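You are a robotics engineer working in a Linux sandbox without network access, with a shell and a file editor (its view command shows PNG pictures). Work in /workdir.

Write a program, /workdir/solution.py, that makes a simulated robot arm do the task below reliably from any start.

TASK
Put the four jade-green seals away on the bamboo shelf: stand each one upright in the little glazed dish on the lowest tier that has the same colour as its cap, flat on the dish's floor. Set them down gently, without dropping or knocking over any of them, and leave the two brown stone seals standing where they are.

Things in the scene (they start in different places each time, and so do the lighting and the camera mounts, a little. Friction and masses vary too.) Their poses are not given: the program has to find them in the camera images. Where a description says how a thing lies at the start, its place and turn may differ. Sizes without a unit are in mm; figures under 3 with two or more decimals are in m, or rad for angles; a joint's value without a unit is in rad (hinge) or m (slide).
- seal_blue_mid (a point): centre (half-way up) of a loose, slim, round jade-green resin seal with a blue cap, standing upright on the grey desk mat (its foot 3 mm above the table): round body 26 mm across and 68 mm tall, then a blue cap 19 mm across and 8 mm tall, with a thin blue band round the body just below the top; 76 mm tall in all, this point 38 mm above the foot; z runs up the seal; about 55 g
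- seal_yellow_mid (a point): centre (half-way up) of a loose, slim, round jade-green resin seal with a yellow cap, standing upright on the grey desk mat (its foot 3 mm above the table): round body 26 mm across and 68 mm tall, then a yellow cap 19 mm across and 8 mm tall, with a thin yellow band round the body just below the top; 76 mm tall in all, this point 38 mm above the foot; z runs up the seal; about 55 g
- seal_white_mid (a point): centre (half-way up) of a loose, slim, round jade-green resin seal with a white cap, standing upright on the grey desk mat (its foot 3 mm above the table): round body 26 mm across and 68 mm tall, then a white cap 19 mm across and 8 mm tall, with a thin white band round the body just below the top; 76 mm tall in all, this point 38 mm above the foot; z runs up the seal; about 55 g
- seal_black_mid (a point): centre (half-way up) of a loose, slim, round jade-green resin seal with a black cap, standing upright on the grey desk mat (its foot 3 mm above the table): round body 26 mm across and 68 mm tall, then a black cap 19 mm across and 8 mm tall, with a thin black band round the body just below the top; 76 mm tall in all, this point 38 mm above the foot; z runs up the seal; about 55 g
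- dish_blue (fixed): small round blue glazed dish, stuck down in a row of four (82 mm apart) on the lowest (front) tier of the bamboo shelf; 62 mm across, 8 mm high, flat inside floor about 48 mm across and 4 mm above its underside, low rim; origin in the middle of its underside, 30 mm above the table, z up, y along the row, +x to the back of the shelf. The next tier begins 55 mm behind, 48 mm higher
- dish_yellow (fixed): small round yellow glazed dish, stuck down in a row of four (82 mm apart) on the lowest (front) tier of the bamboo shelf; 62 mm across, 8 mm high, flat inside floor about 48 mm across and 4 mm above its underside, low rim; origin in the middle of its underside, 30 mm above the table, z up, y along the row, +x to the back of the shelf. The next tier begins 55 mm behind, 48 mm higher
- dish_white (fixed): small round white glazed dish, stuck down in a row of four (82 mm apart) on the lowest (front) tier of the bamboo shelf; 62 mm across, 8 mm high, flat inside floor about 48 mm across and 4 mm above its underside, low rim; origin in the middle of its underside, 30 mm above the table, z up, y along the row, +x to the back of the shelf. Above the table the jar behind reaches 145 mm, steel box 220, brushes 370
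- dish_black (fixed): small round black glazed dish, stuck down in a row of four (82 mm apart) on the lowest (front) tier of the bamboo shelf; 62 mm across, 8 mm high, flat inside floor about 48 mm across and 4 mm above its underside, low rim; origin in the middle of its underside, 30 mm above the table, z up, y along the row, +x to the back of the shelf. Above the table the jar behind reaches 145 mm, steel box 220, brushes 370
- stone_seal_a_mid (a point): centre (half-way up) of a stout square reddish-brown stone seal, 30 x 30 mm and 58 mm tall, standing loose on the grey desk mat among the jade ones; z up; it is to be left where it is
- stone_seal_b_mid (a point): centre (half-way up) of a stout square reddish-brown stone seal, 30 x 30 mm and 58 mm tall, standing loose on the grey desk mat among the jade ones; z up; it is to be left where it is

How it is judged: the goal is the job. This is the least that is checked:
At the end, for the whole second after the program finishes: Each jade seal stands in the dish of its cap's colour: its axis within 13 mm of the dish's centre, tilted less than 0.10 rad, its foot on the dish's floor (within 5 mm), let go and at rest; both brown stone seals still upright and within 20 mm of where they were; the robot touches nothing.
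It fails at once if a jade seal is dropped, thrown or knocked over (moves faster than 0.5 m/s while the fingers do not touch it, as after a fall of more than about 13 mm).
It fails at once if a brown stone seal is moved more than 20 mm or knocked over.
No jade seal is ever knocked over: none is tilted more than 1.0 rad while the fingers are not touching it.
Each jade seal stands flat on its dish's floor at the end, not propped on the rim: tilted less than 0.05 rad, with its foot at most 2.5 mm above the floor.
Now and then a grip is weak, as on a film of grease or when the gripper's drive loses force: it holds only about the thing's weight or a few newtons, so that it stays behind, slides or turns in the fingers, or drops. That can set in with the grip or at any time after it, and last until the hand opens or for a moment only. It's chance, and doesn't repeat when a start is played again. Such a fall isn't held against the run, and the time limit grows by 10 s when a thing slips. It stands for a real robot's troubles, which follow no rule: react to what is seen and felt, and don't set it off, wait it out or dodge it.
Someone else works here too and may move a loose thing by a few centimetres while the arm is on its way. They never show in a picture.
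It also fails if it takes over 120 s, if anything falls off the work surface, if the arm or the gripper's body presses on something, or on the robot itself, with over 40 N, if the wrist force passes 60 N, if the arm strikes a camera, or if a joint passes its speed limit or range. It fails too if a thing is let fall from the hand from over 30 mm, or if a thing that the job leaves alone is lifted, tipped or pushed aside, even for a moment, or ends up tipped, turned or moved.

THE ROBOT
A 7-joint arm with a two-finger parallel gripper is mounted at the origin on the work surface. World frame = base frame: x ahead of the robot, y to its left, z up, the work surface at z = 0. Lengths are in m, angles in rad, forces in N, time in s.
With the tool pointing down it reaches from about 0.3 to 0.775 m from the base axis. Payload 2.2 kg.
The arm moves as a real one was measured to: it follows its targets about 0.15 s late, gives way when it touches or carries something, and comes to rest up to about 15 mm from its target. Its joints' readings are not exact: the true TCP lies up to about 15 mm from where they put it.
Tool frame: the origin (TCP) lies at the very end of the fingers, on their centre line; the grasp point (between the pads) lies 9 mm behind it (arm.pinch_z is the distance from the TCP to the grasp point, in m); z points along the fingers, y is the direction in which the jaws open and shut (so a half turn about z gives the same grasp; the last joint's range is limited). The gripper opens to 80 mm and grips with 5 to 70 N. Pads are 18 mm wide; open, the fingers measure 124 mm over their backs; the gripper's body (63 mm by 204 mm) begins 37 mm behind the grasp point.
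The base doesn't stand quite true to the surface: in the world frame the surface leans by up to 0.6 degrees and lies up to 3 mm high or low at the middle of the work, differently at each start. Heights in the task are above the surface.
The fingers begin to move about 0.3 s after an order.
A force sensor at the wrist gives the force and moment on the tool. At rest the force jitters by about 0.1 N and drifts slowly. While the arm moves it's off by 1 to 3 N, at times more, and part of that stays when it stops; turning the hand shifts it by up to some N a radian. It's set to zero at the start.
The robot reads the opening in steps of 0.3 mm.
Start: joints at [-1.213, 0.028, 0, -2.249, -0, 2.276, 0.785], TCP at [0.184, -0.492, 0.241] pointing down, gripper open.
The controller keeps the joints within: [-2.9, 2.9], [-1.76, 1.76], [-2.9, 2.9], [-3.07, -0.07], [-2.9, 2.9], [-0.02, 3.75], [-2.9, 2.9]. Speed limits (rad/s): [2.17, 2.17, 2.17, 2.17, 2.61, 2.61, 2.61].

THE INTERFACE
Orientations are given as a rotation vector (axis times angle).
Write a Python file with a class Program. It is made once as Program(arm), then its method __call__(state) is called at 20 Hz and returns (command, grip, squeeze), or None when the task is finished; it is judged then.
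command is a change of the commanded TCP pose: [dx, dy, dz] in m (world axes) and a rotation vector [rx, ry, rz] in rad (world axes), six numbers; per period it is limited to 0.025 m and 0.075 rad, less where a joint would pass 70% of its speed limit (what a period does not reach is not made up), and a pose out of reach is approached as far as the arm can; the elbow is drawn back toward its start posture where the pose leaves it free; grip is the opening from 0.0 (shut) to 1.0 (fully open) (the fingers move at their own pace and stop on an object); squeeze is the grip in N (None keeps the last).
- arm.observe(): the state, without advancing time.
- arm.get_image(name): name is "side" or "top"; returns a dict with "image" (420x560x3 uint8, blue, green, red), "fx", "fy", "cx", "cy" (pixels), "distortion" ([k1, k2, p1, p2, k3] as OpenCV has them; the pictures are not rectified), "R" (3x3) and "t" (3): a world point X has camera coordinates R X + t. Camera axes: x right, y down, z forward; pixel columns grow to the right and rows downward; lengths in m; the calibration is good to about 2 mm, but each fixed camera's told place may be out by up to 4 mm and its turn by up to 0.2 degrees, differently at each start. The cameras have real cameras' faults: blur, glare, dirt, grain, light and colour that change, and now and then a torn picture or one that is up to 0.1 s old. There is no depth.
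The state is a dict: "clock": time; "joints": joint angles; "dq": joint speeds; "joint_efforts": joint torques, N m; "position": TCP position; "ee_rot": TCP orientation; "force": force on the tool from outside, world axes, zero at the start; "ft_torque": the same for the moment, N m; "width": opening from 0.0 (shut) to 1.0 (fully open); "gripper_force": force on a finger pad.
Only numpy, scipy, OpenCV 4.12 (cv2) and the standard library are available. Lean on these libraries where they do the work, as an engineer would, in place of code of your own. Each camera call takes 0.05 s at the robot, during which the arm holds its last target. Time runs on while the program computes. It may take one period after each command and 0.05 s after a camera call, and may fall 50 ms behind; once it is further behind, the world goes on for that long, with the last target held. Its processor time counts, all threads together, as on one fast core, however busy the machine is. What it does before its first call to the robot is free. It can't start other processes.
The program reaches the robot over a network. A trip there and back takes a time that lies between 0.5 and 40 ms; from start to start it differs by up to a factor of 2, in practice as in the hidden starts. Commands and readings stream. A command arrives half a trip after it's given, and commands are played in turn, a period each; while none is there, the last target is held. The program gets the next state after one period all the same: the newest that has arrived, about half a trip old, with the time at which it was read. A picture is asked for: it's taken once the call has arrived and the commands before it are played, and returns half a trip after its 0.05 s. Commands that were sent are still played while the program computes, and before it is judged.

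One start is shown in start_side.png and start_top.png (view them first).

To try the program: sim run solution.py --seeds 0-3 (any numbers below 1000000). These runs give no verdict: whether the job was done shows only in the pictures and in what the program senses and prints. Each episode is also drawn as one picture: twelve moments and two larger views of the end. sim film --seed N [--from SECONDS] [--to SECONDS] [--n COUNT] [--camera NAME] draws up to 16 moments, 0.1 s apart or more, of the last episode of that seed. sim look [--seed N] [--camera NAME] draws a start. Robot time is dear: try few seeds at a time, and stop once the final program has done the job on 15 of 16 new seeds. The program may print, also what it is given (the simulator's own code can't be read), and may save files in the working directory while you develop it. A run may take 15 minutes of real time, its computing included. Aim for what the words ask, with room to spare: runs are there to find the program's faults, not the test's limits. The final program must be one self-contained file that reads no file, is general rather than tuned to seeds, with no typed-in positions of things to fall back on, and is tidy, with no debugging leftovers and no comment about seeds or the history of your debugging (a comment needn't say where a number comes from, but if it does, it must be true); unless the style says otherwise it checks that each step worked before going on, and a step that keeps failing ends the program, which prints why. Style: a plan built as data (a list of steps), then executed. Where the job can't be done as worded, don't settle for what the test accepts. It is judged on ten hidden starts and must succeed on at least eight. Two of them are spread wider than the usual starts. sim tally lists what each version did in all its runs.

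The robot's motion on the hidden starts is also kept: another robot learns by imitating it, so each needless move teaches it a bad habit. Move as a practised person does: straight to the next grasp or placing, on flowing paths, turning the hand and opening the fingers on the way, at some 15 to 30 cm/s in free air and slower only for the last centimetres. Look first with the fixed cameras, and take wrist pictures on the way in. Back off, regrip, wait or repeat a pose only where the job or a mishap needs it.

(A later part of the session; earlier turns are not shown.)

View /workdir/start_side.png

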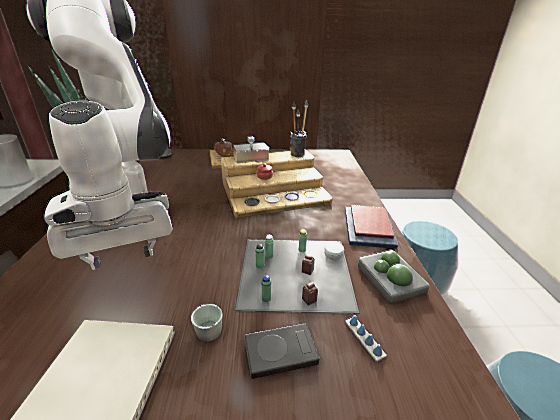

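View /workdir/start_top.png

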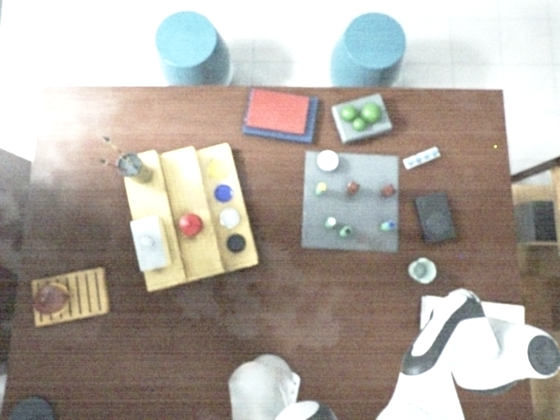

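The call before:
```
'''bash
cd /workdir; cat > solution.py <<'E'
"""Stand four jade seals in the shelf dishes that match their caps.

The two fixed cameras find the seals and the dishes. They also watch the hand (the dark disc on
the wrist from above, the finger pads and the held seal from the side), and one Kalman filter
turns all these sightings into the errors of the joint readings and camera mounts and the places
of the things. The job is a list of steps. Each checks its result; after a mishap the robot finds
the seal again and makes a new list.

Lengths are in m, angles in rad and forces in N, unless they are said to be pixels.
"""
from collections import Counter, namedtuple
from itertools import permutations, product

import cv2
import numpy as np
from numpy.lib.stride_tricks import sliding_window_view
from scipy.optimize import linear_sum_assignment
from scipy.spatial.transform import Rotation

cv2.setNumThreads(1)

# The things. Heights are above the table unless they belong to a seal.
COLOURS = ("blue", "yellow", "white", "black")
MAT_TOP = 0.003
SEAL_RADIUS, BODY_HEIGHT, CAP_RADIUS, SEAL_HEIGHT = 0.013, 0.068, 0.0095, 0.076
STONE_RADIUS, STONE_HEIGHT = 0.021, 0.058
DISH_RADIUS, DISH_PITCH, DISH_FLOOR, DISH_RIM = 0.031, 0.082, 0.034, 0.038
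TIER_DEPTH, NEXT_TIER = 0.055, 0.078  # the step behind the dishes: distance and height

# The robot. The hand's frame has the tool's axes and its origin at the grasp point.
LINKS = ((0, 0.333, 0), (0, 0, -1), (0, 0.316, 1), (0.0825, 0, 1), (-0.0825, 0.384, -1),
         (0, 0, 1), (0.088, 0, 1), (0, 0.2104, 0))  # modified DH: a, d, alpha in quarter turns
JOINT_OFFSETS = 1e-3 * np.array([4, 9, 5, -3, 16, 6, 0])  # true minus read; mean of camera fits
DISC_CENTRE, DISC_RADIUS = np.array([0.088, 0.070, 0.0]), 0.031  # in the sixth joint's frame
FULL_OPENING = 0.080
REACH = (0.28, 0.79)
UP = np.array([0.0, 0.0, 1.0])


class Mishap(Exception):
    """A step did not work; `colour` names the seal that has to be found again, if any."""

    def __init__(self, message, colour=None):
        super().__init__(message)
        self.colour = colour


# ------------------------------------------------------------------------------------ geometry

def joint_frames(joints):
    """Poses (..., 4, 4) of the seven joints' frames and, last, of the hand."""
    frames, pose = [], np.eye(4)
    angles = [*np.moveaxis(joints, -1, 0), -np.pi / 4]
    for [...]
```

        blur = fine * np.hypot(BLUR[self.name][int(cue[2] == 0)], SMOOTHING)
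        layers = np.array([*(cv2.GaussianBlur(np.float32(regions == region), None, blur)
                             for region in sorted({region for region, _ in shape} - {HIDDEN})),
                           *(np.indices(regions.shape) / len(regions) - 0.5),
                           np.ones(regions.shape), near & (regions != HIDDEN)], np.float32)

        def templates(nudges):
            starts = fine + fine // 2 - np.asarray(nudges)
            return np.array([layers[:, y::fine, x::fine][:, :size[1], :size[0]]
                             for x, y in starts]).reshape(len(starts), len(layers), -1)

        seen = self.draw([(1, part) for part in covers], low, high - low, 1) == 0
        patch = features(self.image[low[1]:high[1], low[0]:high[0]]) @ cue
        patch = cv2.GaussianBlur(patch - patch.mean(), None, SMOOTHING)
        windows = sliding_window_view(np.array([seen, seen * patch, seen * patch ** 2]),
                                      tuple(size[::-1]), (1, 2))
        fit = regress(windows.reshape(3, -1, size.prod()), templates([(0, 0)]))[0]
        row, column = np.unravel_index(fit.argmax(), windows.shape[1:3])
        if not (0 < row < 2 * reach[1] and 0 < column < 2 * reach[0]):
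            return None
        nudges = np.array(list(product(range(1 - fine, fine), repeat=2)))
        (fit,), (contrast,) = regress(windows[:, row, column].reshape(3, 1, -1), templates(nudges))
        best = fit.argmax()
        # The fine cell that is sampled lies half a cell past each pixel's middle.
        shift = np.array([column, row]) - reach + (nudges[best] - 0.5) / fine
        return Match(shift, fit[best], contrast[best])


class PlanView:
    """A picture's features on a level grid over the arm's working range."""
    CORNER, SIZE, STEP = np.array([0.15, -0.6]), (240, 400), 0.003
    PLACES = CORNER + STEP * np.indices(SIZE).T
    IN_REACH = (REACH[0] < np.hypot(*PLACES.T).T) & (np.hypot(*PLACES.T).T < REACH[1])

    def __init__(self, picture, height):
        error = picture.mount_error
        origin = np.r_[self.CORNER, height] - picture.eye - error[:3]
        to_rays = (picture.rotation @ Rotation.from_rotvec(error[3:]).as_matrix()
                   @ np.column_stack([self.STEP * np.eye(3)[:, :2], origin]))
        maps = cv2.initUndistortRectifyMap(picture.lens, picture.distortion, None,
                                           np.linalg.inv(to_rays), self.SIZE, cv2.CV_32FC1)
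        self.values = features(cv2.remap(picture.image, *maps, cv2.INTER_LINEAR,
                                         borderMode=cv2.BORDER_REPLICATE))

    def spots(self, cue, radius, ring, sides=8, strict=1.0):
        """By how much each patch exceeds its surroundings, at the distance `ring`, in a cue.

        The larger `strict`, the more this must hold on all sides.
        """
        values = cv2.GaussianBlur(self.values @ cue, None, radius / 2 / self.STEP)
        steps = np.round(around(sides) * ring / self.STEP).astype(int)
        surroundings = np.array([np.roll(values, step, (1, 0)) for step in steps])
        return values - surroundings.mean(0) - strict * surroundings.std(0)

    @classmethod
    def at(cls, values, places):
        cells = np.round((places - cls.CORNER) / cls.STEP).astype(int)
        cells = np.clip(cells, 0, np.array(cls.SIZE) - 1)
        return values[cells[..., 1], cells[..., 0]]

    @classmethod
    def peaks(cls, score, count):
        """The places of the highest peaks of a score, 35 mm apart or more."""
        score, cells = cv2.GaussianBlur(score.astype(np.float32), None, 1), []
        for _ in range(count):
            cells.append(cv2.minMaxLoc(score)[3])
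            cv2.circle(score, cells[-1], round(0.035 / cls.STEP), -1, cv2.FILLED)
        return cls.CORNER + cls.STEP * np.array(cells)


def find_dish_row(top):
    """The row's middle, its direction as an angle (the shelf rises to the left), its colours."""
    view = PlanView(top, DISH_RIM)
    values = cv2.GaussianBlur(view.values, None, 2)
    angles = np.radians(np.arange(-90, 90, 1.0))
    along, across, best = heading(angles), heading(angles + np.pi / 2), (-np.inf,)
    for blue, slot in product(view.peaks(view.spots(-YELLOW, 0.03, 0.042), 3), range(4)):
        places = blue + (np.arange(4) - slot)[:, None, None] * DISH_PITCH * along
        inside = np.mean([view.at(values, places + 0.018 * step) for step in around(6)], axis=0)
        shelf = np.median([view.at(values, places + 0.033 * (a * along + b * across))
                           for a, b in product((-1, 1), repeat=2)], axis=0)
        _, yellow, light = np.moveaxis(inside - np.median(shelf, axis=0), -1, 0)
        evenness = -np.abs(shelf - np.median(shelf, axis=0))[..., 1:].sum((0, 2))
        likeness = {"blue": -yellow, "yellow": yellow - np.abs(light),
                    "white": 2 * np.minimum(light, 0) - yellow,
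                    "black": -light - np.abs(inside[..., 1])}
        for order in permutations(COLOURS):
            score = evenness + sum(likeness[colour][i] for i, colour in enumerate(order))
            k = score.argmax()
            if order[slot] == "blue" and score[k] > best[0]:
                best = score[k], places[:, k].mean(0), angles[k], order
    _, middle, angle, order = best
    left = np.outer(np.linspace(0.07, 0.2, 9), heading(angle + np.pi / 2))
    bamboo = (view.at(values, middle + left) - view.at(values, middle - left)) @ (YELLOW + LIGHT)
    if np.median(bamboo) < 0:
        return middle, angle + np.pi, order[::-1]
    return middle, angle, order


def find_stones(top, region):
    """The places of the two stone seals: the reddest small patches in a region."""
    view = PlanView(top, 0.7 * STONE_HEIGHT)
    return view.peaks(view.spots(-GREEN, 0.015, 0.032) * region, 2)


def cap_spots(top, height):
    """A plan view of how much each place looks like a cap of each of COLOURS."""
    view = PlanView(top, height)
    gains, rings = (2.5, 2, 1, 2), (0.022, 0.022, 0.018, 0.012)
    return np.dstack([gain * view.spots(CAP_CUES[colour], 0.008, ring, strict=0.7)
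                      for colour, gain, ring in zip(COLOURS, gains, rings)])


def cap_likeness(side, foot):
    """How much the cap of the seal standing at `foot` looks like each of COLOURS."""
    cap, body = (features(cv2.getRectSubPix(side.image, (3, 5), tuple(pixel))).mean(1)
                 for pixel in side.project(foot + np.outer((0.069, 0.035), UP)))
    _, yellow, light = np.clip(cap - body.mean(0), -0.6, 0.6).T
    hue, shade = yellow.max() + yellow.min(), light[:4].mean()  # by row, as a glint bleaches some
    return np.array([-hue, hue, 0.5 * shade, -0.5 * shade])


def find_standing_seals(top, side, region):
    """Each colour's place: a green column seen from the side under a cap seen from above."""
    column = np.mean([PlanView(side, height).spots(JADE, 0.008, 0.024, 2, strict=0.4).clip(0, 0.2)
                      for height in (0.005, 0.02, 0.035, 0.05, 0.065)], axis=0)
    caps = cap_spots(top, MAT_TOP + SEAL_HEIGHT)
    capped = caps.max(-1).clip(0.02, 0.3) ** 0.25
    places = PlanView.peaks(cv2.dilate(column, np.ones((5, 5))) * capped * region, 12)
    caps, capped = (cv2.dilate(values, np.ones((5, 3))) for values in (caps, capped))
    feet = []

    def examine(foot):
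        covers = [cylinder(other, SEAL_RADIUS + 0.002, 0, SEAL_HEIGHT) for other in feet]
        found = side.match(seal_shape(foot, side.eye), JADE, (4, 6), covers)
        if found is None or found.fit < 0.3 or found.contrast < 0.06:
            return 0, foot
        foot = side.moved(foot, found.shift)
        return found.fit * min(found.contrast, 0.2) * PlanView.at(capped, foot[:2]), foot

    # The clearest first; each seal that is found explains the green in its part of the picture.
    candidates = [examine(np.r_[place, MAT_TOP]) for place in places]
    for _ in COLOURS:
        score, best = max(candidates, key=lambda candidate: candidate[0], default=(0, None))
        if score == 0:
            raise Mishap(f"only {len(feet)} jade seals were found")
        feet.append(best)
        candidates = [examine(foot) if abs(foot - best)[0] < 0.05 else (score, foot)
                      for score, foot in candidates if np.linalg.norm(foot - best) > 0.035]
    likeness = [cap_likeness(side, foot) + PlanView.at(caps, foot[:2]) for foot in feet]
    return {COLOURS[k]: feet[i][:2] for i, k in zip(*linear_sum_assignment(likeness, True))}


# ---------------------------------------------------------------------------------- estimation

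class Scene:
    """An extended Kalman filter over the robot's errors and the places of the things.

    The methods with an argument `x` take the state vector, or a stack of them for derivatives.
    """
    JOINTS, TABLE, ROW, SLIDE = slice(0, 7), slice(7, 10), slice(10, 13), slice(13, 16)
    MOUNTS = {"top": slice(16, 22), "side": slice(22, 28)}
    SEALS = {colour: slice(28 + 2 * i, 30 + 2 * i) for i, colour in enumerate(COLOURS)}
    MID_REACH = np.array([np.mean(REACH), 0.0])  # the point about which the table is said to lean
    DELTA = 1e-5

    def __init__(self):
        self.x, self.covariance = np.zeros(36), np.zeros((36, 36))
        self.reset(self.JOINTS, JOINT_OFFSETS, 0.004)
        self.reset(self.TABLE, 0, (0.002, 0.005, 0.005))
        for mount in self.MOUNTS.values():
            self.reset(mount, 0, np.repeat((0.0025, 0.002), 3))
        self.order = ()  # the dishes' colours along the row
        self.stones = np.empty((0, 2))
        self.levels, self.axes = {}, {}  # of each seal: its foot's height, and from foot to cap
        self.held = self.grasp_joints = None

    # Geometry

    def raised(self, x, place, height):
        table = x[..., self.TABLE]
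        z = height + table[..., 0] + ((place - self.MID_REACH) * table[..., 1:]).sum(-1)
        return np.concatenate([np.broadcast_to(place, z.shape + (2,)), z[..., None]], axis=-1)

    def dish(self, x, colour, height=DISH_FLOOR):
        row = x[..., self.ROW]
        offset = (self.order.index(colour) - 1.5) * DISH_PITCH
        return self.raised(x, row[..., :2] + offset * heading(row[..., 2]), height)

    def foot(self, x, colour):
        return self.raised(x, x[..., self.SEALS[colour]], self.levels[colour])

    def frames(self, x, joints):
        return joint_frames(joints + x[..., self.JOINTS])

    def in_hand(self, x):
        """The held seal's foot in the hand's frame; the jaws have centred it."""
        hand = self.frames(x, self.grasp_joints)[-1]
        foot = transform(np.linalg.inv(hand), self.foot(x, self.held))
        return foot * (1, 0, 1) + x[..., self.SLIDE]

    def held_foot(self, x, joints):
        return transform(self.frames(x, joints)[-1], self.in_hand(x))

    @property
    def row_angle(self):
        return self.x[self.ROW][2]

    def from_row(self, places):
        """How far places lie along the row of dishes from its middle, and how far behind it."""
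        axes = heading(self.row_angle + np.array([0, np.pi / 2]))
        return np.moveaxis((places - self.x[self.ROW][:2]) @ axes.T, -1, 0)

    def ground(self, place):
        """The height of what a seal rests on at a place."""
        along, behind = self.from_row(place)
        return DISH_FLOOR if abs(along) < 2.4 * DISH_PITCH and behind > -TIER_DEPTH else MAT_TOP

    def upright(self, colour):
        return self.axes[colour][2] > 0.5

    def off_centre(self, colour):
        return np.linalg.norm((self.foot(self.x, colour) - self.dish(self.x, colour))[:2])

    def loose(self, but=None):
        return [colour for colour in self.levels if colour not in (but, self.held)]

    def obstacles(self, but=None):
        """Upright cylinders round the loose things and the next tier: x, y, top and radius."""
        rows = [[*self.raised(self.x, stone, MAT_TOP + STONE_HEIGHT), STONE_RADIUS]
                for stone in self.stones]
        for colour in self.loose(but):
            foot, axis = self.foot(self.x, colour), self.axes[colour]
            if self.upright(colour):
                rows.append([*foot + SEAL_HEIGHT * UP, SEAL_RADIUS])
            else:
                rows += [[*foot + share * SEAL_HEIGHT * axis + SEAL_RADIUS * UP, 0.018]
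                         for share in (0.17, 0.5, 0.83)]
        behind = np.r_[(TIER_DEPTH + 0.05) * heading(self.row_angle + np.pi / 2), 0]
        return np.array(rows + [[*self.dish(self.x, colour, NEXT_TIER) + behind, 0.05]
                                for colour in COLOURS])

    def covers(self, picture, but=None):
        """What may hide or be mistaken for a seal: the robot and the other loose things."""
        frames = self.frames(self.x, picture.joints)
        parts = [cylinder(self.foot(self.x, colour), SEAL_RADIUS + 0.003, 0, SEAL_HEIGHT,
                          self.axes[colour]) for colour in self.loose(but)]
        if picture.name == "top":
            return parts + arm_parts(frames)
        return (parts + [part for _, part in finger_shape(frames[-1], picture.opening, picture.eye)]
                + [cylinder(self.raised(self.x, stone, MAT_TOP), STONE_RADIUS, 0, STONE_HEIGHT)
                   for stone in self.stones])

    # Filtering

    def linearise(self, function):
        values = function(self.x + self.DELTA * np.eye(len(self.x) + 1, len(self.x), -1))
        return values[0], (values[1:] - values[0]).T / self.DELTA

    def reset(self, part, value, spread):
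        self.x[part] = value
        self.covariance[part] = self.covariance[:, part] = 0
        self.covariance[part, part] = np.square(spread) * np.eye(len(self.x[part]))

    def put(self, colour, place, level, axis=UP):
        """Start afresh with a seal whose foot is near a place."""
        self.levels[colour], self.axes[colour] = level, axis
        self.reset(self.SEALS[colour], place, 0.006)

    def take(self, colour, joints):
        self.held, self.grasp_joints = colour, joints
        self.reset(self.SLIDE, 0, (0.001, 0.0007, 0.004))

    def leave(self, joints):
        """The held seal now stands on a dish's floor, where the hand has it."""
        part, change = self.SEALS[self.held], np.eye(len(self.x))
        self.x[part], change[part] = self.linearise(lambda x: self.held_foot(x, joints)[..., :2])
        self.covariance = change @ self.covariance @ change.T
        self.covariance[part, part] += 0.002 ** 2 * np.eye(2)
        self.levels[self.held], self.axes[self.held], self.held = DISH_FLOOR, UP, None

    def sight(self, picture, anchor, shape, cue, least, noise, drift=(0, 0), **options):
        """Look for a shape where the filter expects it and learn from it; say if it was there.

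        `anchor` gives the shape's place for a state, `least` the fit and contrast that count as
        seeing it, `noise` the error of a perfect fit in pixels, and `drift` a further doubt.
        """
        mount = self.MOUNTS[picture.name]
        picture.mount_error = self.x[mount]
        _, slope = self.linearise(lambda x: picture.project(anchor(x), x[..., mount]))
        doubt = slope @ self.covariance @ slope.T + np.outer(drift, drift)
        reach = np.minimum(3 * np.sqrt(np.diag(doubt)) + 3, 11)
        found = picture.match(shape, cue, reach, **options)
        if found is None or found.fit < least[0] or found.contrast < least[1]:
            return False
        doubt += np.square(noise) / found.fit ** 2 * np.eye(2)
        surprise = found.shift @ np.linalg.solve(doubt, found.shift)
        if surprise > 18:
            return False
        doubt *= max(1, surprise / 5)
        gain = self.covariance @ slope.T @ np.linalg.inv(doubt)
        self.x += gain @ found.shift
        self.covariance -= gain @ doubt @ gain.T
        return True

    # Sightings

    def see_dish(self, picture, colour):
        shape = [(1, cylinder(self.dish(self.x, colour, 0), DISH_RADIUS, DISH_FLOOR, DISH_RIM))]
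        return self.sight(picture, lambda x: self.dish(x, colour, DISH_RIM), shape,
                          DISH_CUES[colour], (0.7, 0.08),
                          0.35 if picture.name == "top" else (0.4, 0.7))

    def see_seal(self, picture, colour, least_fit=0.35):
        foot, axis = self.foot(self.x, colour), self.axes[colour]
        covers, on_shelf = self.covers(picture, colour), self.ground(foot[:2]) == DISH_FLOOR
        if picture.name == "top" and self.upright(colour) and not on_shelf:
            return self.sight(picture, lambda x: self.foot(x, colour) + SEAL_HEIGHT * UP,
                              cap_shape(foot, colour != "black"), CAP_CUES[colour], (0.45, 0.08),
                              0.35, covers=covers, rim=2.0)
        cue = GREEN if on_shelf else JADE
        if picture.name == "top":
            least, noise = (0.7, 0.04), 0.7
        else:
            least, noise = (least_fit, 0.06), (0.3, 0.8 if on_shelf else 0.45)
        return self.sight(picture, lambda x: self.foot(x, colour) + 0.03 * axis,
                          seal_shape(foot, picture.eye, axis), cue, least, noise, covers=covers)

    def see_held(self, side):
        shape = seal_shape(self.held_foot(self.x, side.joints), side.eye)
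        return self.sight(side, lambda x: self.held_foot(x, side.joints), shape, GREEN,
                          (0.35, 0.08), (0.25, 0.45), side.drift(), covers=self.covers(side))

    def see_pads(self, side):
        shape = finger_shape(self.frames(self.x, side.joints)[-1], side.opening, side.eye)
        return self.sight(side, lambda x: self.frames(x, side.joints)[-1][..., :3, 3], shape,
                          -LIGHT, (0.45, 0.2), (0.25, 0.4), side.drift(), rim=2.0)

    def see_wrist(self, top):
        def centre(x):
            return transform(self.frames(x, top.joints)[5], DISC_CENTRE)

        axis = self.frames(self.x, top.joints)[5][:3, 1]
        shape = [(1, cylinder(centre(self.x), DISC_RADIUS, 0, 0, axis))]
        return self.sight(top, centre, shape, -LIGHT, (0.6, 0.25), 0.35, top.drift(), rim=2.0)

    # Searches

    def survey(self, top, side):
        """Find the dishes, the jade seals and the stone seals."""
        middle, angle, self.order = find_dish_row(top)
        self.reset(self.ROW, [*middle, angle], (0.006, 0.006, 0.04))
        seen = {colour for picture in (top, side) for colour in ("blue", "black", "white", "yellow")
                if self.see_dish(picture, colour)}
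        if len(seen) < 2:
            raise Mishap("the row of dishes was not found")
        region = PlanView.IN_REACH & (self.from_row(PlanView.PLACES)[1] < -0.08)
        places = find_standing_seals(top, side, region)
        middle = np.mean(list(places.values()), axis=0)
        self.stones = find_stones(top, region & (np.hypot(*(PlanView.PLACES - middle).T).T < 0.3))
        for colour, place in places.items():
            self.put(colour, place, MAT_TOP)
        seen = {colour for picture in (side, top) for colour in COLOURS
                if self.see_seal(picture, colour)}
        if len(seen) < len(COLOURS):
            raise Mishap("the jade seals were not all seen clearly")

    def follow_stones(self, top):
        """Keep up with stone seals that someone has moved."""
        covers = self.covers(top)
        for stone in self.stones:
            foot = self.raised(self.x, stone, MAT_TOP)
            shape = [(1, cylinder(foot, 0.018, 0, STONE_HEIGHT))]
            others = [cylinder(np.r_[other, 0], STONE_RADIUS, 0, STONE_HEIGHT)
                      for other in self.stones if (other != stone).any()]
            for reach in (3, 18):
                found = top.match(shape, -GREEN, reach, covers + others)
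                if found and found.fit > 0.8 and found.contrast > 0.12:
                    stone[:] = top.moved(foot, found.shift)[:2]
                    break

    def find_nearby(self, side, colour):
        """Look for a seal standing within some centimetres of where it was."""
        foot = self.foot(self.x, colour)
        found = side.match(seal_shape(foot, side.eye), JADE, (22, 13), self.covers(side, colour))
        if found is None or found.fit < 0.55 or found.contrast < 0.1:
            return False
        place = side.moved(foot, found.shift)[:2]
        if MAT_TOP != self.ground(place) or MAT_TOP != self.levels[colour]:
            return False
        self.put(colour, place, MAT_TOP)
        return self.see_seal(side, colour)

    def find_anywhere(self, top, side, colour):
        """Look all over for a seal that may have fallen and may lie on its side."""
        covers = self.covers(side, colour)
        green = sum(PlanView(picture, 0.025).spots(GREEN, 0.02, 0.05, strict=0.3).clip(0)
                    for picture in (top, side))
        region = PlanView.IN_REACH & (self.from_row(PlanView.PLACES)[1] < 0.1)
        for other in self.loose(colour):
            region &= np.hypot(*(PlanView.PLACES - self.foot(self.x, other)[:2]).T).T > 0.03
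        caps = {ground: cv2.dilate(cap_spots(top, ground + SEAL_RADIUS), np.ones((5, 5)))
                for ground in (MAT_TOP, DISH_FLOOR)}

        def examine(middle, angle):
            """Score, middle, angle, foot, level and axis of a pose; no angle means standing."""
            ground = self.ground(middle)
            level, axis = (ground, UP) if angle is None else (
                ground + SEAL_RADIUS, np.r_[heading(angle), 0])
            foot = self.raised(self.x, middle - SEAL_HEIGHT / 2 * axis[:2], level)
            found = side.match(seal_shape(foot, side.eye, axis), GREEN, 7, covers)
            if found is None or found.fit < 0.35 or found.contrast < 0.08:
                return 0, middle, angle
            foot = side.moved(foot, found.shift)[:2]
            cap = PlanView.at(caps[ground], foot + np.outer((0.072, 0.004), axis[:2]))
            right_way = np.subtract(*cap[:, COLOURS.index(colour)]).clip(-0.3, 0.3)
            score = found.fit * min(found.contrast, 0.25) * (1 + 0.3 * right_way)
            return score, foot + SEAL_HEIGHT / 2 * axis[:2], angle, foot, level, axis

        def best_of(middles, angles):
            poses = [examine(*pose) for pose in product(middles, angles)]
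            return max(poses, key=lambda pose: pose[0])

        best = best_of(PlanView.peaks(green * region, 5), [None, 0, 1, 2])
        best = best_of([best[1]], [None, *np.arange(16) * np.pi / 8])
        if best[2] is not None:
            best = best_of([best[1]], best[2] + np.radians(np.arange(-15, 16, 5)))
        if best[0] == 0:
            return False
        self.put(colour, *best[3:])
        return any([self.see_seal(picture, colour) for picture in (side, top)])


# -------------------------------------------------------------------------------------- motion

# A pose is the grasp point's x, y and z, the hand's yaw, and its lean about the jaws' axis.
PERIOD = 0.05
CRUISE, TURN_RATE = 0.235, 0.8  # over a long stroke, whose peak is half as high again
Stroke = namedtuple("Stroke", "change start duration")


def attitude(pose):
    return Rotation.from_euler("ZY", pose[..., 3:]) * Rotation.from_euler("x", np.pi)


def stroke_time(change):
    return 0.22 + max(np.linalg.norm(change[:3]) / CRUISE, np.linalg.norm(change[3:]) / TURN_RATE)


def displacement(strokes, times):
    """The sum of overlapping strokes, each with a bell-shaped speed."""
    total = np.zeros(np.shape(times) + (5,))
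    for change, start, duration in strokes:
        share = np.clip((times - start) / duration, 0, 1)[..., None]
        total += change * share ** 2 * (3 - 2 * share)
    return total


def hand_balls(opening, foot=None):
    """Spheres (x, y, z, radius) in the hand's frame for the hand and for a held seal's foot."""
    balls = [(0, side * y, z, radius) for side in (-1, 1) for y, z, radius in (
        (opening / 2 + 0.007, 0, 0.011), (opening / 2 + 0.015, -0.022, 0.012),
        (0.015, -0.067, 0.027), (0.047, -0.067, 0.027), (0.079, -0.067, 0.027))]
    balls += [(0, 0, -0.12, 0.05), (0, 0, -0.2, 0.06)]
    if foot is not None:
        balls += [(*share * foot, SEAL_RADIUS + 0.001) for share in (0.4, 0.78)]
    return np.array(balls)


def clearance(poses, balls, obstacles):
    """For each pose, the least gap between the hand's spheres and the obstacles."""
    centres = poses[:, None, :3] + balls[:, :3] @ attitude(poses).inv().as_matrix()
    apart = centres[:, :, None] - obstacles[:, :3]
    beside = np.linalg.norm(apart[..., :2], axis=-1) - obstacles[:, 3]
    return (np.hypot(beside.clip(0), apart[..., 2].clip(0)) - balls[:, 3:]).min((1, 2))


def arc(start, goal, first_rise, gaps):
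    """Overlapping strokes up, across and down: the quickest that keep clear by `gaps(poses)`.

    The hand has gone straight up by `first_rise` when it starts across.
    """
    vertical = np.array([0, 0, 1, 0, 0])
    across = (goal - start) * (1 - vertical)
    across_time = stroke_time(across)
    lowest = max(start[2] + 1.6 * first_rise, goal[2] + 0.015)
    options = []
    for peak in lowest + 0.015 * np.arange(7):
        rise, fall = (peak - start[2]) * vertical, (goal[2] - peak) * vertical
        rise_time = stroke_time(rise)
        risen = 0.5 - np.sin(np.arcsin(1 - 2 * first_rise / max(rise[2], 1e-6)) / 3)
        for wait, overlap in product((0, 0.25, 0.6), (1, 0.7, 0.35)):
            across_start = rise_time * (risen + wait * (1 - risen))
            fall_time = max(stroke_time(fall), overlap * min(across_time, 0.6 - 6 * fall[2]))
            fall_start = max(across_start + across_time - overlap * fall_time, 0.8 * rise_time)
            options.append((fall_start + fall_time, peak, [
                Stroke(rise, 0, rise_time), Stroke(across, across_start, across_time),
                Stroke(fall, fall_start, fall_time)]))
    wanted = min(0.02, *(gaps(np.array([start, goal])) - 0.002))
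    widest = -np.inf, None
    for duration, _, strokes in sorted(options, key=lambda option: option[0] + 5 * option[1]):
        gap = gaps(start + displacement(strokes, np.linspace(0, duration, 50))).min()
        if gap >= wanted:
            return strokes
        if gap > widest[0]:
            widest = gap, strokes
    return widest[1]


class Drive:
    """Makes the true grasp point follow a sum of strokes.

    The arm acts as springs and dampers at the joints and the flange, with dry friction in the
    joints. The target leads the wanted pose by what these take, and feedback trims the rest.
    """
    # Rounded from a fit to logged moves, in SI units.
    JOINT_SPRINGS, FLANGE_SPRINGS = np.diag([36, 23, 46, 24, 31, 26, 10]), np.repeat([680, 13], 3)
    JOINT_DAMPERS, FLANGE_DAMPERS = np.diag([4.8, 5, 5.6, 5.2, 2, 1.5, 0.9]), np.repeat([42, 2], 3)
    FRICTION = np.array([0.83, 1.25, 0.7, 1.0, 0.88, 1.18, 0.54])
    SAG = np.array([0, -0.75, 0, 0.2, 0.25, 0.1, 0])
    # The arm's inertia, lumped at the joints and the flange.
    JOINT_MASSES = np.diag([0.6, 0.7, 0.6, 0.3, 0.1, 0.1, 0.08])
    FLANGE_MASSES = np.repeat([6, 0], 3)
    FLANGE = 0.1034  # behind the grasp point
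    LAG = 0.11  # s by which the arm then follows
    CATCH_UP, TRIM_RATE = 5.0, 0.5  # per s
    CREEP = 0.015  # joint speed from which friction is met in full

    def __init__(self, state, scene, pinch_z):
        self.scene, self.pinch_z = scene, pinch_z
        hand = scene.frames(scene.x, state["joints"])[-1]
        self.base = np.r_[hand[:3, 3], np.arctan2(hand[1, 0], hand[0, 0]), 0]
        self.strokes, self.time, self.pace = [], 0.0, 1.0
        self.sent = state["position"], Rotation.from_rotvec(state["ee_rot"])
        self.history = []  # clock and wanted pose
        self.directions, self.trim, self.error = np.zeros(7), np.zeros(6), np.zeros(6)
        self.in_contact = False

    @property
    def pose(self):
        return self.base + displacement(self.strokes, np.array(self.time))

    @property
    def goal(self):
        return self.base + sum(stroke.change for stroke in self.strokes)

    @property
    def time_left(self):
        return max([stroke.start + stroke.duration - self.time for stroke in self.strokes] + [0])

    def add(self, strokes):
        self.strokes += [stroke._replace(start=stroke.start + self.time) for stroke in strokes]

    def aim(self, goal, duration=None):
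        """Blend in a straight stroke that changes the goal."""
        change = goal - self.goal
        self.add([Stroke(change, 0, duration or stroke_time(change))])

    def halt(self, pose=None):
        self.base, self.strokes, self.pace = self.pose if pose is None else pose, [], 1.0

    def measure_error(self, clock, pose, hand):
        self.history = self.history[-7:] + [(clock, *pose)]
        clocks, *wanted = zip(*self.history)
        due = np.array([np.interp(clock - self.LAG, clocks, values) for values in wanted])
        turn = attitude(due) * Rotation.from_matrix(hand[:3, :3].T)
        self.error = np.r_[due[:3] - hand[:3, 3], turn.as_rotvec()]

    def lead(self, joints, before, pose, after):
        """By how much the target must be ahead of the wanted pose, as a twist."""
        slope, flange = jacobian(joints), jacobian(joints, self.FLANGE)
        inverse, to_twist = np.linalg.pinv(slope), np.eye(6, 5)
        to_twist[3:, 3:] = np.column_stack([UP, np.r_[heading(pose[3] + np.pi / 2), 0]])
        speeds = inverse @ to_twist @ (after - before) / (2 * PERIOD)
        accelerations = inverse @ to_twist @ (after - 2 * pose + before) / PERIOD ** 2
        error = np.zeros(6) if self.in_contact else self.error
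        directions = np.tanh((speeds + self.CATCH_UP * inverse @ error) / self.CREEP)
        self.directions += 0.6 * (directions - self.directions)
        torques = ((self.JOINT_MASSES + flange.T * self.FLANGE_MASSES @ flange) @ accelerations
                   + (self.JOINT_DAMPERS + flange.T * self.FLANGE_DAMPERS @ flange) @ speeds
                   + self.FRICTION * self.directions + self.SAG)
        springs = self.JOINT_SPRINGS + flange.T * self.FLANGE_SPRINGS @ flange
        # Small errors are mostly the lag's; a large one means that part of a command was lost.
        rate = self.TRIM_RATE * np.where(np.abs(error) > np.repeat((0.008, 0.03), 3), 4, 1)
        limit = np.repeat((0.04, 0.2), 3)
        self.trim = np.clip(self.trim + PERIOD * rate * error, -limit, limit)
        return slope @ np.linalg.solve(springs, torques) + self.trim

    def command(self, state):
        """Advance by a period and give the change of the commanded TCP pose."""
        step = PERIOD * self.pace
        self.time += step
        before, pose, after = self.base + displacement(self.strokes,
                                                       self.time + step * np.arange(-1, 2))
        if not self.time_left:
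            self.halt()
        joints = state["joints"]
        read, true = joint_frames(np.array([joints, joints + self.scene.x[Scene.JOINTS]]))[-1]
        self.measure_error(state["clock"], pose, true)
        lead = self.lead(joints, before, pose, after)
        misread = Rotation.from_matrix(read[:3, :3] @ true[:3, :3].T)
        rotation = Rotation.from_rotvec(lead[3:]) * misread * attitude(pose)
        position = (pose[:3] + lead[:3] + read[:3, 3] - true[:3, 3]
                    + rotation.apply([0, 0, self.pinch_z]))
        shift, turn = position - self.sent[0], (rotation * self.sent[1].inv()).as_rotvec()
        shift /= max(1, np.linalg.norm(shift) / 0.024)
        turn /= max(1, np.linalg.norm(turn) / 0.072)
        self.sent = self.sent[0] + shift, Rotation.from_rotvec(turn) * self.sent[1]
        return np.r_[shift, turn]


# ----------------------------------------------------------------------------------------- job

Step = namedtuple("Step", "action colour", defaults=[None])

GRASP_HEIGHT = 0.053  # from the seal's foot
HOVER = 0.055  # above the grasp, which puts the finger tips some 20 mm over the cap
DISH_HOVER = 0.028  # of the seal's foot over the dish's floor
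FALLEN_LEAN = 0.5  # of the hand toward the cap of a lying seal
OPENING, SQUEEZE = 0.058, 25.0
EMPTY, WEAK = 0.014, 8.0  # an opening with nothing between the pads; too little grip
TOUCH, BUMP = 2.0, 7.0  # upward force of a seal on its floor, and of the hand on something
SEATED = 0.009  # a seal this near its dish's middle stands on the floor
TRIES = 4


class Program:
    def __init__(self, arm):
        self.arm, self.scene = arm, Scene()
        self.state = self.drive = self.lookout = None
        self.opening = FULL_OPENING
        self.hand_seen_at = set()  # "mat" and "shelf", once the top camera has seen it there
        self.job = self.run()

    def __call__(self, state):
        self.state = state
        if self.drive is None:
            self.drive = Drive(state, self.scene, self.arm.pinch_z)
            self.lookout = self.drive.goal
        if not next(self.job, False):
            return None
        return self.drive.command(self.state), self.opening / FULL_OPENING, SQUEEZE

    # The plan. A step is a generator that yields once for each period it takes.

    def plan(self):
        """The steps still to do. A fallen seal goes first, then those that hide the others."""
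        scene = self.scene
        left = [colour for colour in COLOURS
                if scene.off_centre(colour) > SEATED or not scene.upright(colour)]
        left.sort(key=lambda colour: (scene.upright(colour), scene.foot(scene.x, colour)[1]))
        routine = self.reach, self.grasp, self.carry, self.set_down, self.let_go
        return [Step(action, colour) for colour in left for action in routine] + [Step(self.finish)]

    def run(self):
        steps, failures = [Step(self.survey)], Counter()
        while steps:
            step = steps.pop(0)
            try:
                yield from step.action(step.colour)
            except Mishap as mishap:
                print(f"{self.state['clock']:.1f} s, {step.action.__name__}: {mishap}")
                failures[step] += 1
                if failures[step] == TRIES:
                    print(f"Giving up, as that step has failed {TRIES} times.")
                    yield from self.free_hand()
                    return
                steps = [Step(self.recover, mishap.colour) if mishap.colour else step]
            else:
                if step.action in (self.survey, self.recover):
                    steps = self.plan()
        print("All four seals stand in their dishes.")

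    # Sensing and waiting

    def look(self, name, count=1):
        """A picture, or the median of several."""
        shots = [self.arm.get_image(name) for _ in range(count)]
        self.state = self.arm.observe()
        if count > 1:
            shots[0]["image"] = np.median([shot["image"] for shot in shots], 0).astype(np.uint8)
        picture = Picture(name, shots[0], self.state)
        picture.mount_error = self.scene.x[Scene.MOUNTS[name]]
        return picture

    def see_hand_at(self, where):
        """The first time at a place, check from above where the hand really is."""
        if where not in self.hand_seen_at and self.scene.see_wrist(self.look("top")):
            self.hand_seen_at.add(where)

    @property
    def width(self):
        return self.state["width"] * FULL_OPENING

    def until(self, done, patience=15.0):
        """Let the arm move on until `done()`; returns whether that came about in time."""
        deadline = self.state["clock"] + patience
        while not done():
            if self.state["clock"] > deadline:
                return False
            yield True
        return True

    def arrive(self, early=0.0, unless=lambda: False):
        yield from self.until(lambda: self.drive.time_left <= early or unless())

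    def settle(self):
        yield from self.until(lambda: np.linalg.norm(self.drive.error[:2]) < 0.004, 1.5)

    # Poses and moves

    def grasp_pose(self, colour):
        """The grasp with room for the hand that needs the least turn on the way to the shelf."""
        scene = self.scene
        axis = scene.axes[colour]
        point = scene.foot(scene.x, colour) + GRASP_HEIGHT * axis
        bearing = np.arctan2(point[1], point[0])
        if scene.upright(colour):
            turns = np.linspace(-0.8, 2.3, 32)
            yaws = np.clip(scene.row_angle - np.pi / 2 + turns, bearing - 1.9, bearing + 3.4)
            poses = np.array([[*point, yaw, 0] for yaw in yaws])
        else:
            # Of the two ways to lean toward the cap, the one that the wrist's range allows.
            toward_cap = (np.arctan2(axis[1], axis[0]) - bearing + 2.8) % (2 * np.pi) - 2.8
            yaw, lean = ((toward_cap, FALLEN_LEAN) if toward_cap > -1.2
                         else (toward_cap + np.pi, -FALLEN_LEAN))
            turns, poses = np.zeros(1), np.array([[*point + 0.003 * UP, bearing + yaw, lean]])
        gaps = clearance(poses, hand_balls(OPENING), scene.obstacles(colour))
        best = np.argmax(np.minimum(gaps, 0.015) - 0.005 * np.abs(turns))
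        if gaps[best] < 0:
            raise Mishap(f"there is no room for the hand at the {colour} seal", colour)
        return poses[best]

    def dish_turn(self, yaw, lean):
        """Yaw and lean that have the seal upright and the jaws along the row, from the grasp's."""
        facing = self.scene.row_angle - np.pi / 2
        if abs(lean) < FALLEN_LEAN / 2:
            return facing + np.clip(yaw - facing, -0.2, 0.2), 0.0
        return facing + np.pi * (lean > 0), lean - np.sign(lean) * np.pi / 2

    def dish_pose(self, colour, turn, height):
        """The pose that has the held seal's foot `height` over its dish's floor."""
        scene = self.scene
        pose = np.r_[scene.dish(scene.x, colour, DISH_FLOOR + height), turn]
        pose[:3] -= attitude(pose).apply(scene.in_hand(scene.x))
        return pose

    def travel(self, goal, first_rise):
        scene = self.scene
        obstacles = scene.obstacles()
        balls = (hand_balls(2 * SEAL_RADIUS, scene.in_hand(scene.x)) if scene.held
                 else hand_balls(OPENING))
        self.drive.add(arc(self.drive.goal, goal, first_rise,
                           lambda poses: clearance(poses, balls, obstacles)))

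    def over_seals(self):
        """The height of the grasp point at which the fingers pass over every seal on the mat."""
        return self.scene.raised(self.scene.x, self.drive.goal[:2], MAT_TOP + GRASP_HEIGHT)[2] + HOVER

    def stop_here(self):
        pose = self.drive.pose
        pose[2] = self.scene.frames(self.scene.x, self.state["joints"])[-1][2, 3]
        self.drive.halt(pose)

    def free_hand(self):
        """Come to a stop and open the fingers."""
        for pace in (0.8, 0.6, 0.4, 0.2):
            if self.drive.time_left:
                self.drive.pace = pace
                yield True
        self.drive.halt()
        self.drive.in_contact, self.scene.held, self.opening = False, None, OPENING
        yield from self.until(lambda: self.width > OPENING - 0.006, 1.5)

    # The steps

    def survey(self, _):
        top, side = self.look("top", 3), self.look("side", 5)
        self.scene.survey(top, side)
        self.scene.see_pads(side)
        yield from ()

    def reach(self, colour):
        """Go over the seal and check that it is still there; follow it if it has been moved."""
        scene, drive = self.scene, self.drive
        self.opening = OPENING
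        for _ in range(TRIES):
            hover = self.grasp_pose(colour)
            hover[2] = max(hover[2] + HOVER, scene.levels[colour] + GRASP_HEIGHT + 0.04)
            if np.linalg.norm((hover - drive.goal)[:3]) < 0.06 and drive.goal[2] > hover[2] - 0.01:
                drive.aim(hover)
            else:
                self.travel(hover, 0.02 if drive.goal[2] < hover[2] else 0.0)
            yield from self.arrive(0.05)
            if not scene.upright(colour):
                return (yield from self.settle())  # the leaning hand hides it from both cameras
            self.see_hand_at("mat")
            side = self.look("side")
            scene.see_pads(side)
            if scene.see_seal(side, colour, least_fit=0.6):
                break
            side = self.look("side", 3)
            if scene.see_seal(side, colour):
                break
            if not scene.find_nearby(side, colour):
                raise Mishap(f"the {colour} seal is not where it was", colour)
        else:
            raise Mishap(f"the {colour} seal does not stay put", colour)
        for other in scene.loose(colour):
            if np.linalg.norm(scene.foot(scene.x, other)[:2] - hover[:2]) < 0.12:
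                if scene.upright(other) and not scene.see_seal(side, other):
                    scene.find_nearby(side, other)

    def grasp(self, colour):
        scene, drive = self.scene, self.drive
        pose = self.grasp_pose(colour)
        gap = clearance(np.r_[pose[:3], drive.goal[3:]][None], hand_balls(OPENING),
                        scene.obstacles(colour))
        if gap > 0.005:
            pose[3:] = drive.goal[3:]
        elif abs(pose[3] - drive.goal[3]) > 0.1:
            drive.aim(np.r_[drive.goal[:3], pose[3:]])
            yield from self.arrive()
        yield from self.settle()

        unloaded = self.state["force"][2]
        drive.aim(pose, 0.25 + 6.5 * (drive.goal[2] - pose[2]))
        yield from self.arrive(unless=lambda: self.state["force"][2] > unloaded + BUMP)
        if self.state["force"][2] > unloaded + BUMP:
            self.stop_here()
            raise Mishap(f"the hand met something on its way down to the {colour} seal", colour)

        self.opening = 0.0
        yield from self.until(lambda: self.width < OPENING - 0.003, 1.0)
        if scene.upright(colour):
            scene.see_wrist(self.look("top"))
        yield from self.until(lambda: self.state["gripper_force"] > WEAK, 0.8)
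        if abs(self.width - 2 * SEAL_RADIUS) > 0.003:
            raise Mishap(f"the fingers missed the {colour} seal", colour)
        if self.state["gripper_force"] <= WEAK:
            raise Mishap(f"the grip on the {colour} seal is weak", colour)
        scene.take(colour, self.state["joints"])

    def carry(self, colour):
        """Bring the seal over its dish and check how it now sits in the hand."""
        scene, drive = self.scene, self.drive
        first_rise = 0.038 if scene.upright(colour) else 0.07
        self.travel(self.dish_pose(colour, self.dish_turn(*drive.goal[3:]), DISH_HOVER), first_rise)
        yield from self.arrive(0.05, unless=lambda: self.width < 2 * SEAL_RADIUS - 0.004)
        if self.width > EMPTY and drive.time_left > 0.05:
            # It has slid down to its cap and hangs lower.
            slide = SEAL_HEIGHT - GRASP_HEIGHT
            scene.reset(Scene.SLIDE, (0, 0, slide), (0.002, 0.001, 0.006))
            drive.aim(drive.goal + (0, 0, slide, 0, 0))
            yield from self.arrive(0.05, unless=lambda: self.width < EMPTY)
        if self.width < EMPTY:
            raise Mishap(f"the {colour} seal slipped out of the hand", colour)
        if scene.upright(colour):
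            self.see_hand_at("shelf")
            if not scene.see_held(self.look("side")):
                scene.reset(Scene.SLIDE, (0, 0, 0.012), (0.003, 0.001, 0.012))
                if not scene.see_held(self.look("side", 3)):
                    print(f"The {colour} seal is felt but not seen in the hand; going by touch.")

    def set_down(self, colour):
        """Lower the seal, slowly at the end, until the dish carries it."""
        drive = self.drive
        turn = drive.goal[3:]
        yield from self.settle()
        unloaded, loads = self.state["force"][2], [0.0]

        def ended():
            loads.append(self.state["force"][2] - unloaded)
            return min(loads[-2:]) > TOUCH or loads[-1] > BUMP or self.width < EMPTY

        near = self.dish_pose(colour, turn, 0.008)
        drive.aim(near, 0.45)
        drive.add([Stroke(self.dish_pose(colour, turn, -0.009) - near, 0.25, 1.05)])
        # A weak grip lets the seal slide up unfelt, but the way ends well below the floor.
        yield from self.until(ended, 1.6)
        self.stop_here()
        if self.width < EMPTY:
            raise Mishap(f"the {colour} seal slipped out of the hand", colour)
        drive.in_contact = True

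    def let_go(self, colour):
        """Open the fingers; while they get going, look at the hand and the rest of the seals."""
        scene = self.scene
        self.opening = OPENING
        yield True
        top, side = self.look("top"), self.look("side")
        if scene.upright(colour):
            scene.see_wrist(top)
        scene.leave(self.state["joints"])
        scene.follow_stones(top)
        for other in scene.loose():
            if scene.levels[other] == MAT_TOP and not scene.see_seal(side, other):
                scene.find_nearby(side, other)
        if not (yield from self.until(lambda: self.width > 0.04, 1.5)):
            raise Mishap(f"the fingers did not let go of the {colour} seal", colour)
        self.drive.in_contact = False

    def finish(self, _):
        """Leave the shelf and check that every seal stands in its dish."""
        scene, drive = self.scene, self.drive
        if np.linalg.norm(drive.goal - self.lookout) > 0.01:
            away = drive.goal[:2] + 0.06 * heading(scene.row_angle - np.pi / 2)
            self.travel(np.r_[away, drive.goal[2] + 0.1, drive.goal[3], 0], 0.03)
            yield from self.arrive()
        side = self.look("side", 3)
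        for colour in COLOURS:
            if not scene.see_seal(side, colour) or scene.off_centre(colour) > SEATED:
                raise Mishap(f"the {colour} seal does not look seated in its dish", colour)

    def recover(self, colour):
        """Find the seal again: from here if it still stands nearby, else from the lookout."""
        scene = self.scene
        yield from self.free_hand()
        if scene.upright(colour) and scene.find_nearby(self.look("side", 3), colour):
            if self.drive.goal[2] < self.over_seals() - 0.01:
                self.drive.aim(np.r_[self.drive.goal[:2], self.over_seals(), self.drive.goal[3:]])
                yield from self.arrive()
            return
        if np.linalg.norm(self.drive.goal - self.lookout) > 0.01:
            self.travel(self.lookout, 0.05)
            yield from self.arrive()
        top, side = self.look("top", 3), self.look("side", 5)
        scene.follow_stones(top)
        for seal in (colour, *scene.loose(colour)):
            if seal == colour or not scene.see_seal(side, seal):
                if not scene.find_anywhere(top, side, seal):
                    raise Mishap(f"the {seal} seal was not found", seal)
E
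cat > go.sh <<'E'
cat solution.py dbg.py $2 > dev.py
sim run dev.py --seeds $1 > last.txt; python3 - <<'P'
import re,os
for l in open('last.txt'):
    m=re.match(r'seed (\d+):',l)
    if m:s=m[1]
    m=re.search(r'LOG (\S+)',l)
    if m: os.rename(m[1],f'runs/{s}.pkl')
    if 'drawn' not in l and 'printed' not in l: print(l.rstrip().replace("(forces smoothed over 0.04 s; joint_speed as a share of its limit)","").replace('np.float64',''))
P
E
cat > dbg.py <<'E'

# ---- development instrumentation
import pickle, sys, time
_L={'ticks':[],'pics':[],'ev':[]}
_P=Program
_om=Picture.match
def _m(self,*a,**k):
    t=time.process_time();r=_om(self,*a,**k);_m.last=r;f=sys._getframe(1)
    if f.f_code.co_name in('find_nearby','follow_stones'): _L['ev'].append('%6.2f %s %s %s %s %.0fms'%(self.clock,self.name,f.f_code.co_name,f.f_locals.get('colour',''),r and '%5.2f %5.2f f%.2f c%.2f'%(*r.shift,r.fit,r.contrast),(time.process_time()-t)*1e3))
    return r
Picture.match=_m
_os=Scene.sight
def _sg(self,pic,*a,**k):
    t=time.process_time();r=_os(self,pic,*a,**k);f=sys._getframe(1);l=_m.last
    _L['ev'].append('%6.2f %s %s %s '%(pic.clock,pic.name,f.f_code.co_name,f.f_locals.get('colour',''))+(('%5.2f %5.2f f%.2f c%.2f'%(*l.shift,l.fit,l.contrast)) if l else 'None')+('' if r else ' REJ')+' %.0fms'%((time.process_time()-t)*1e3)+' drift %.2f %.2f'%tuple(pic.drift()))
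    return r
Scene.sight=_sg
class Program(_P):
    def look(self,*a):
        import copy
        p=_P.look(self,*a);p.clock=self.state['clock'];_L['pics'].append((p.name,self.state,p.image,copy.deepcopy({k:v for k,v in p.__dict__.items() if k!='image'}),copy.deepcopy(self.scene.__dict__)));return p
    def where(self):
        g=self.job;n=[]
        while g is not None and getattr(g,'gi_frame',None) is not None:
            if g.gi_code.co_name!='run':n.append(g.gi_code.co_name)
            g=g.gi_yieldfrom if not g.gi_running else None
        return '/'.join(n[:2])
    def __call__(self,st):
        try: r=_P.__call__(self,st)
        except Exception:
            import traceback;print('%.2f'%st['clock'],traceback.format_exc()[-600:]);r=None
        sc=self.scene
        _L['ticks'].append(dict(st=self.state,pose=self.drive.pose,err=self.drive.error.copy(),w=self.where(),x=sc.x.copy(),open=self.opening,trim=self.drive.trim.copy(),foot=sc.held_foot(sc.x,self.state['joints'])-sc.dish(sc.x,sc.held) if sc.held else None,cmd=r and r[0]))
        if r is None:
            name='runs/r%.5f.pkl'%_L['pics'][0][3]['eye'][0];pickle.dump(_L,open(name,'wb'))
            print('LOG',name,'off mm',{c:round(sc.off_centre(c)*1e3,1) for c in sc.levels})
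        return r
E
cat > peek.py <<'E'
_Q=Program
class Program(_Q):
    def run(self):
        yield from _Q.run(self)
        self.travel(np.array([.4,-.3,.2,-1.2,0]),.02);yield from self.arrive()
        self.look('top',3);self.look('side',3)
E
cat > t9.py <<'E'
exec(open('solution.py').read())
import pickle
ol=linear_sum_assignment;MG=[]
def linear_sum_assignment(l,m):
    v=sorted(sum(l[k][p[k]] for k in range(4)) for p in permutations(range(4)));MG.append(v[-1]-v[-2]);return ol(l,m)
def one(i):
    rng=np.random.default_rng(i);MG.clear()
    d=pickle.load(open(f'data/s{i}.pkl','rb'));R=[];ok=[]
    for k in range(5):
        top,side=[Picture(n,dict(d[n][0],t=d[n][0]['t']+(k>0)*rng.normal(0,.002,3),image=np.median([s['image'] for s in d[n][:3]],0).astype(np.uint8) if k<3 else d[n][k-3]['image']),d['st']) for n in('top','side')]
        S=Scene()
        try:S.survey(top,side)
        except Mishap as e: ok.append('FAIL');continue
        R.append(np.r_[S.stones.sum(0)/2,S.x[28:],S.dish(S.x,'white')[:2],S.dish(S.x,'yellow')[:2],S.dish(S.x,'black')[:2]])
        ok.append(''.join('.ts+'[S.see_seal(top,c)+2*S.see_seal(side,c)] for c in COLOURS)+'P'*S.see_pads(side))
    return '%d spread %.0f margin %.2f %s'%(i,np.ptp(R or [[0]],axis=0).max()*1e3,min(MG),' '.join(ok))
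from multiprocessing import Pool
print('\n'.join(Pool(4).map(one,range(32))))
E
OMP_NUM_THREADS=1 python3 t9.py
```

```text
0 spread 6 margin 0.93 ++++P ++++P ++++P ++++P ++++P
1 spread 4 margin 1.22 ++++P ++++P ++++P ++++P ++++P
2 spread 5 margin 0.87 ++++P ++++P ++++P ++++P ++++P
3 spread 3 margin 0.49 ++++P FAIL ++++P ++++P ++++P
4 spread 30 margin 0.20 ++++P ++++P ++++P s+++P s+++P
5 spread 6 margin 0.97 ++t+P ++++P ++t+P ++t+P ++++P
6 spread 6 margin 1.38 ++++P ++++P ++++P ++++P ++++P
7 spread 6 margin 1.26 ++++P ++++P ++++P ++++P ++++P
8 spread 4 margin 0.75 ++++P ++++P ++++P ++++P ++++P
9 spread 5 margin 0.89 ++++P ++++P ++++P ++++P ++++P
10 spread 5 margin 0.60 ++++P ++++P ++++P ++++P ++++P
11 spread 9 margin 0.53 ++++P ++++P ++++P ++++P ++++P
12 spread 4 margin 1.03 ++++P ++++P ++++P ++++P ++++P
13 spread 6 margin 1.39 ++++P ++++P ++++P ++++P ++++P
14 spread 7 margin 1.20 ++++P ++++P ++++P ++++P ++++P
15 spread 5 margin 0.99 ++++P ++++P ++++P ++++P ++++P
16 spread 4 margin 1.12 ++++P ++++P ++++P ++++P ++++P
17 spread 6 margin 1.01 ++++P ++++P ++++P ++++P ++++P
18 spread 5 margin 0.36 +s++P +s++P +s++P +s++P +s++P
19 spread 4 margin 1.21 ++++P ++++P ++++P ++++P ++++P
20 spread 8 margin 0.91 ++++P ++++P ++++P ++++P ++++P
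21 spread 5 margin 0.77 ++++P ++++P ++++P ++++P ++++P
22 spread 6 margin 1.19 ++++P ++++P ++++P ++++P ++++P
23 spread 4 margin 1.29 ++++ ++++ ++++ ++++ ++++
24 spread 5 margin 1.05 ++++P ++++P ++++P ++++ ++++P
25 spread 5 margin 1.26 ++++P ++++P ++++P ++++P ++++P
26 spread 7 margin 1.23 ++++P ++++P ++++P ++++P ++++P
27 spread 5 margin 1.11 ++++P ++++P ++++P ++++P ++++P
28 spread 5 margin 1.24 ++++P ++++P ++++P ++++P ++++P
29 spread 7 margin 1.11 ++++P ++++P ++++P ++++P ++++P
30 spread 4 margin 1.26 ++++P +s++P ++++P ++++P ++++P
31 spread 4 margin 1.15 ++++P ++++P ++++P ++++P ++++P
```

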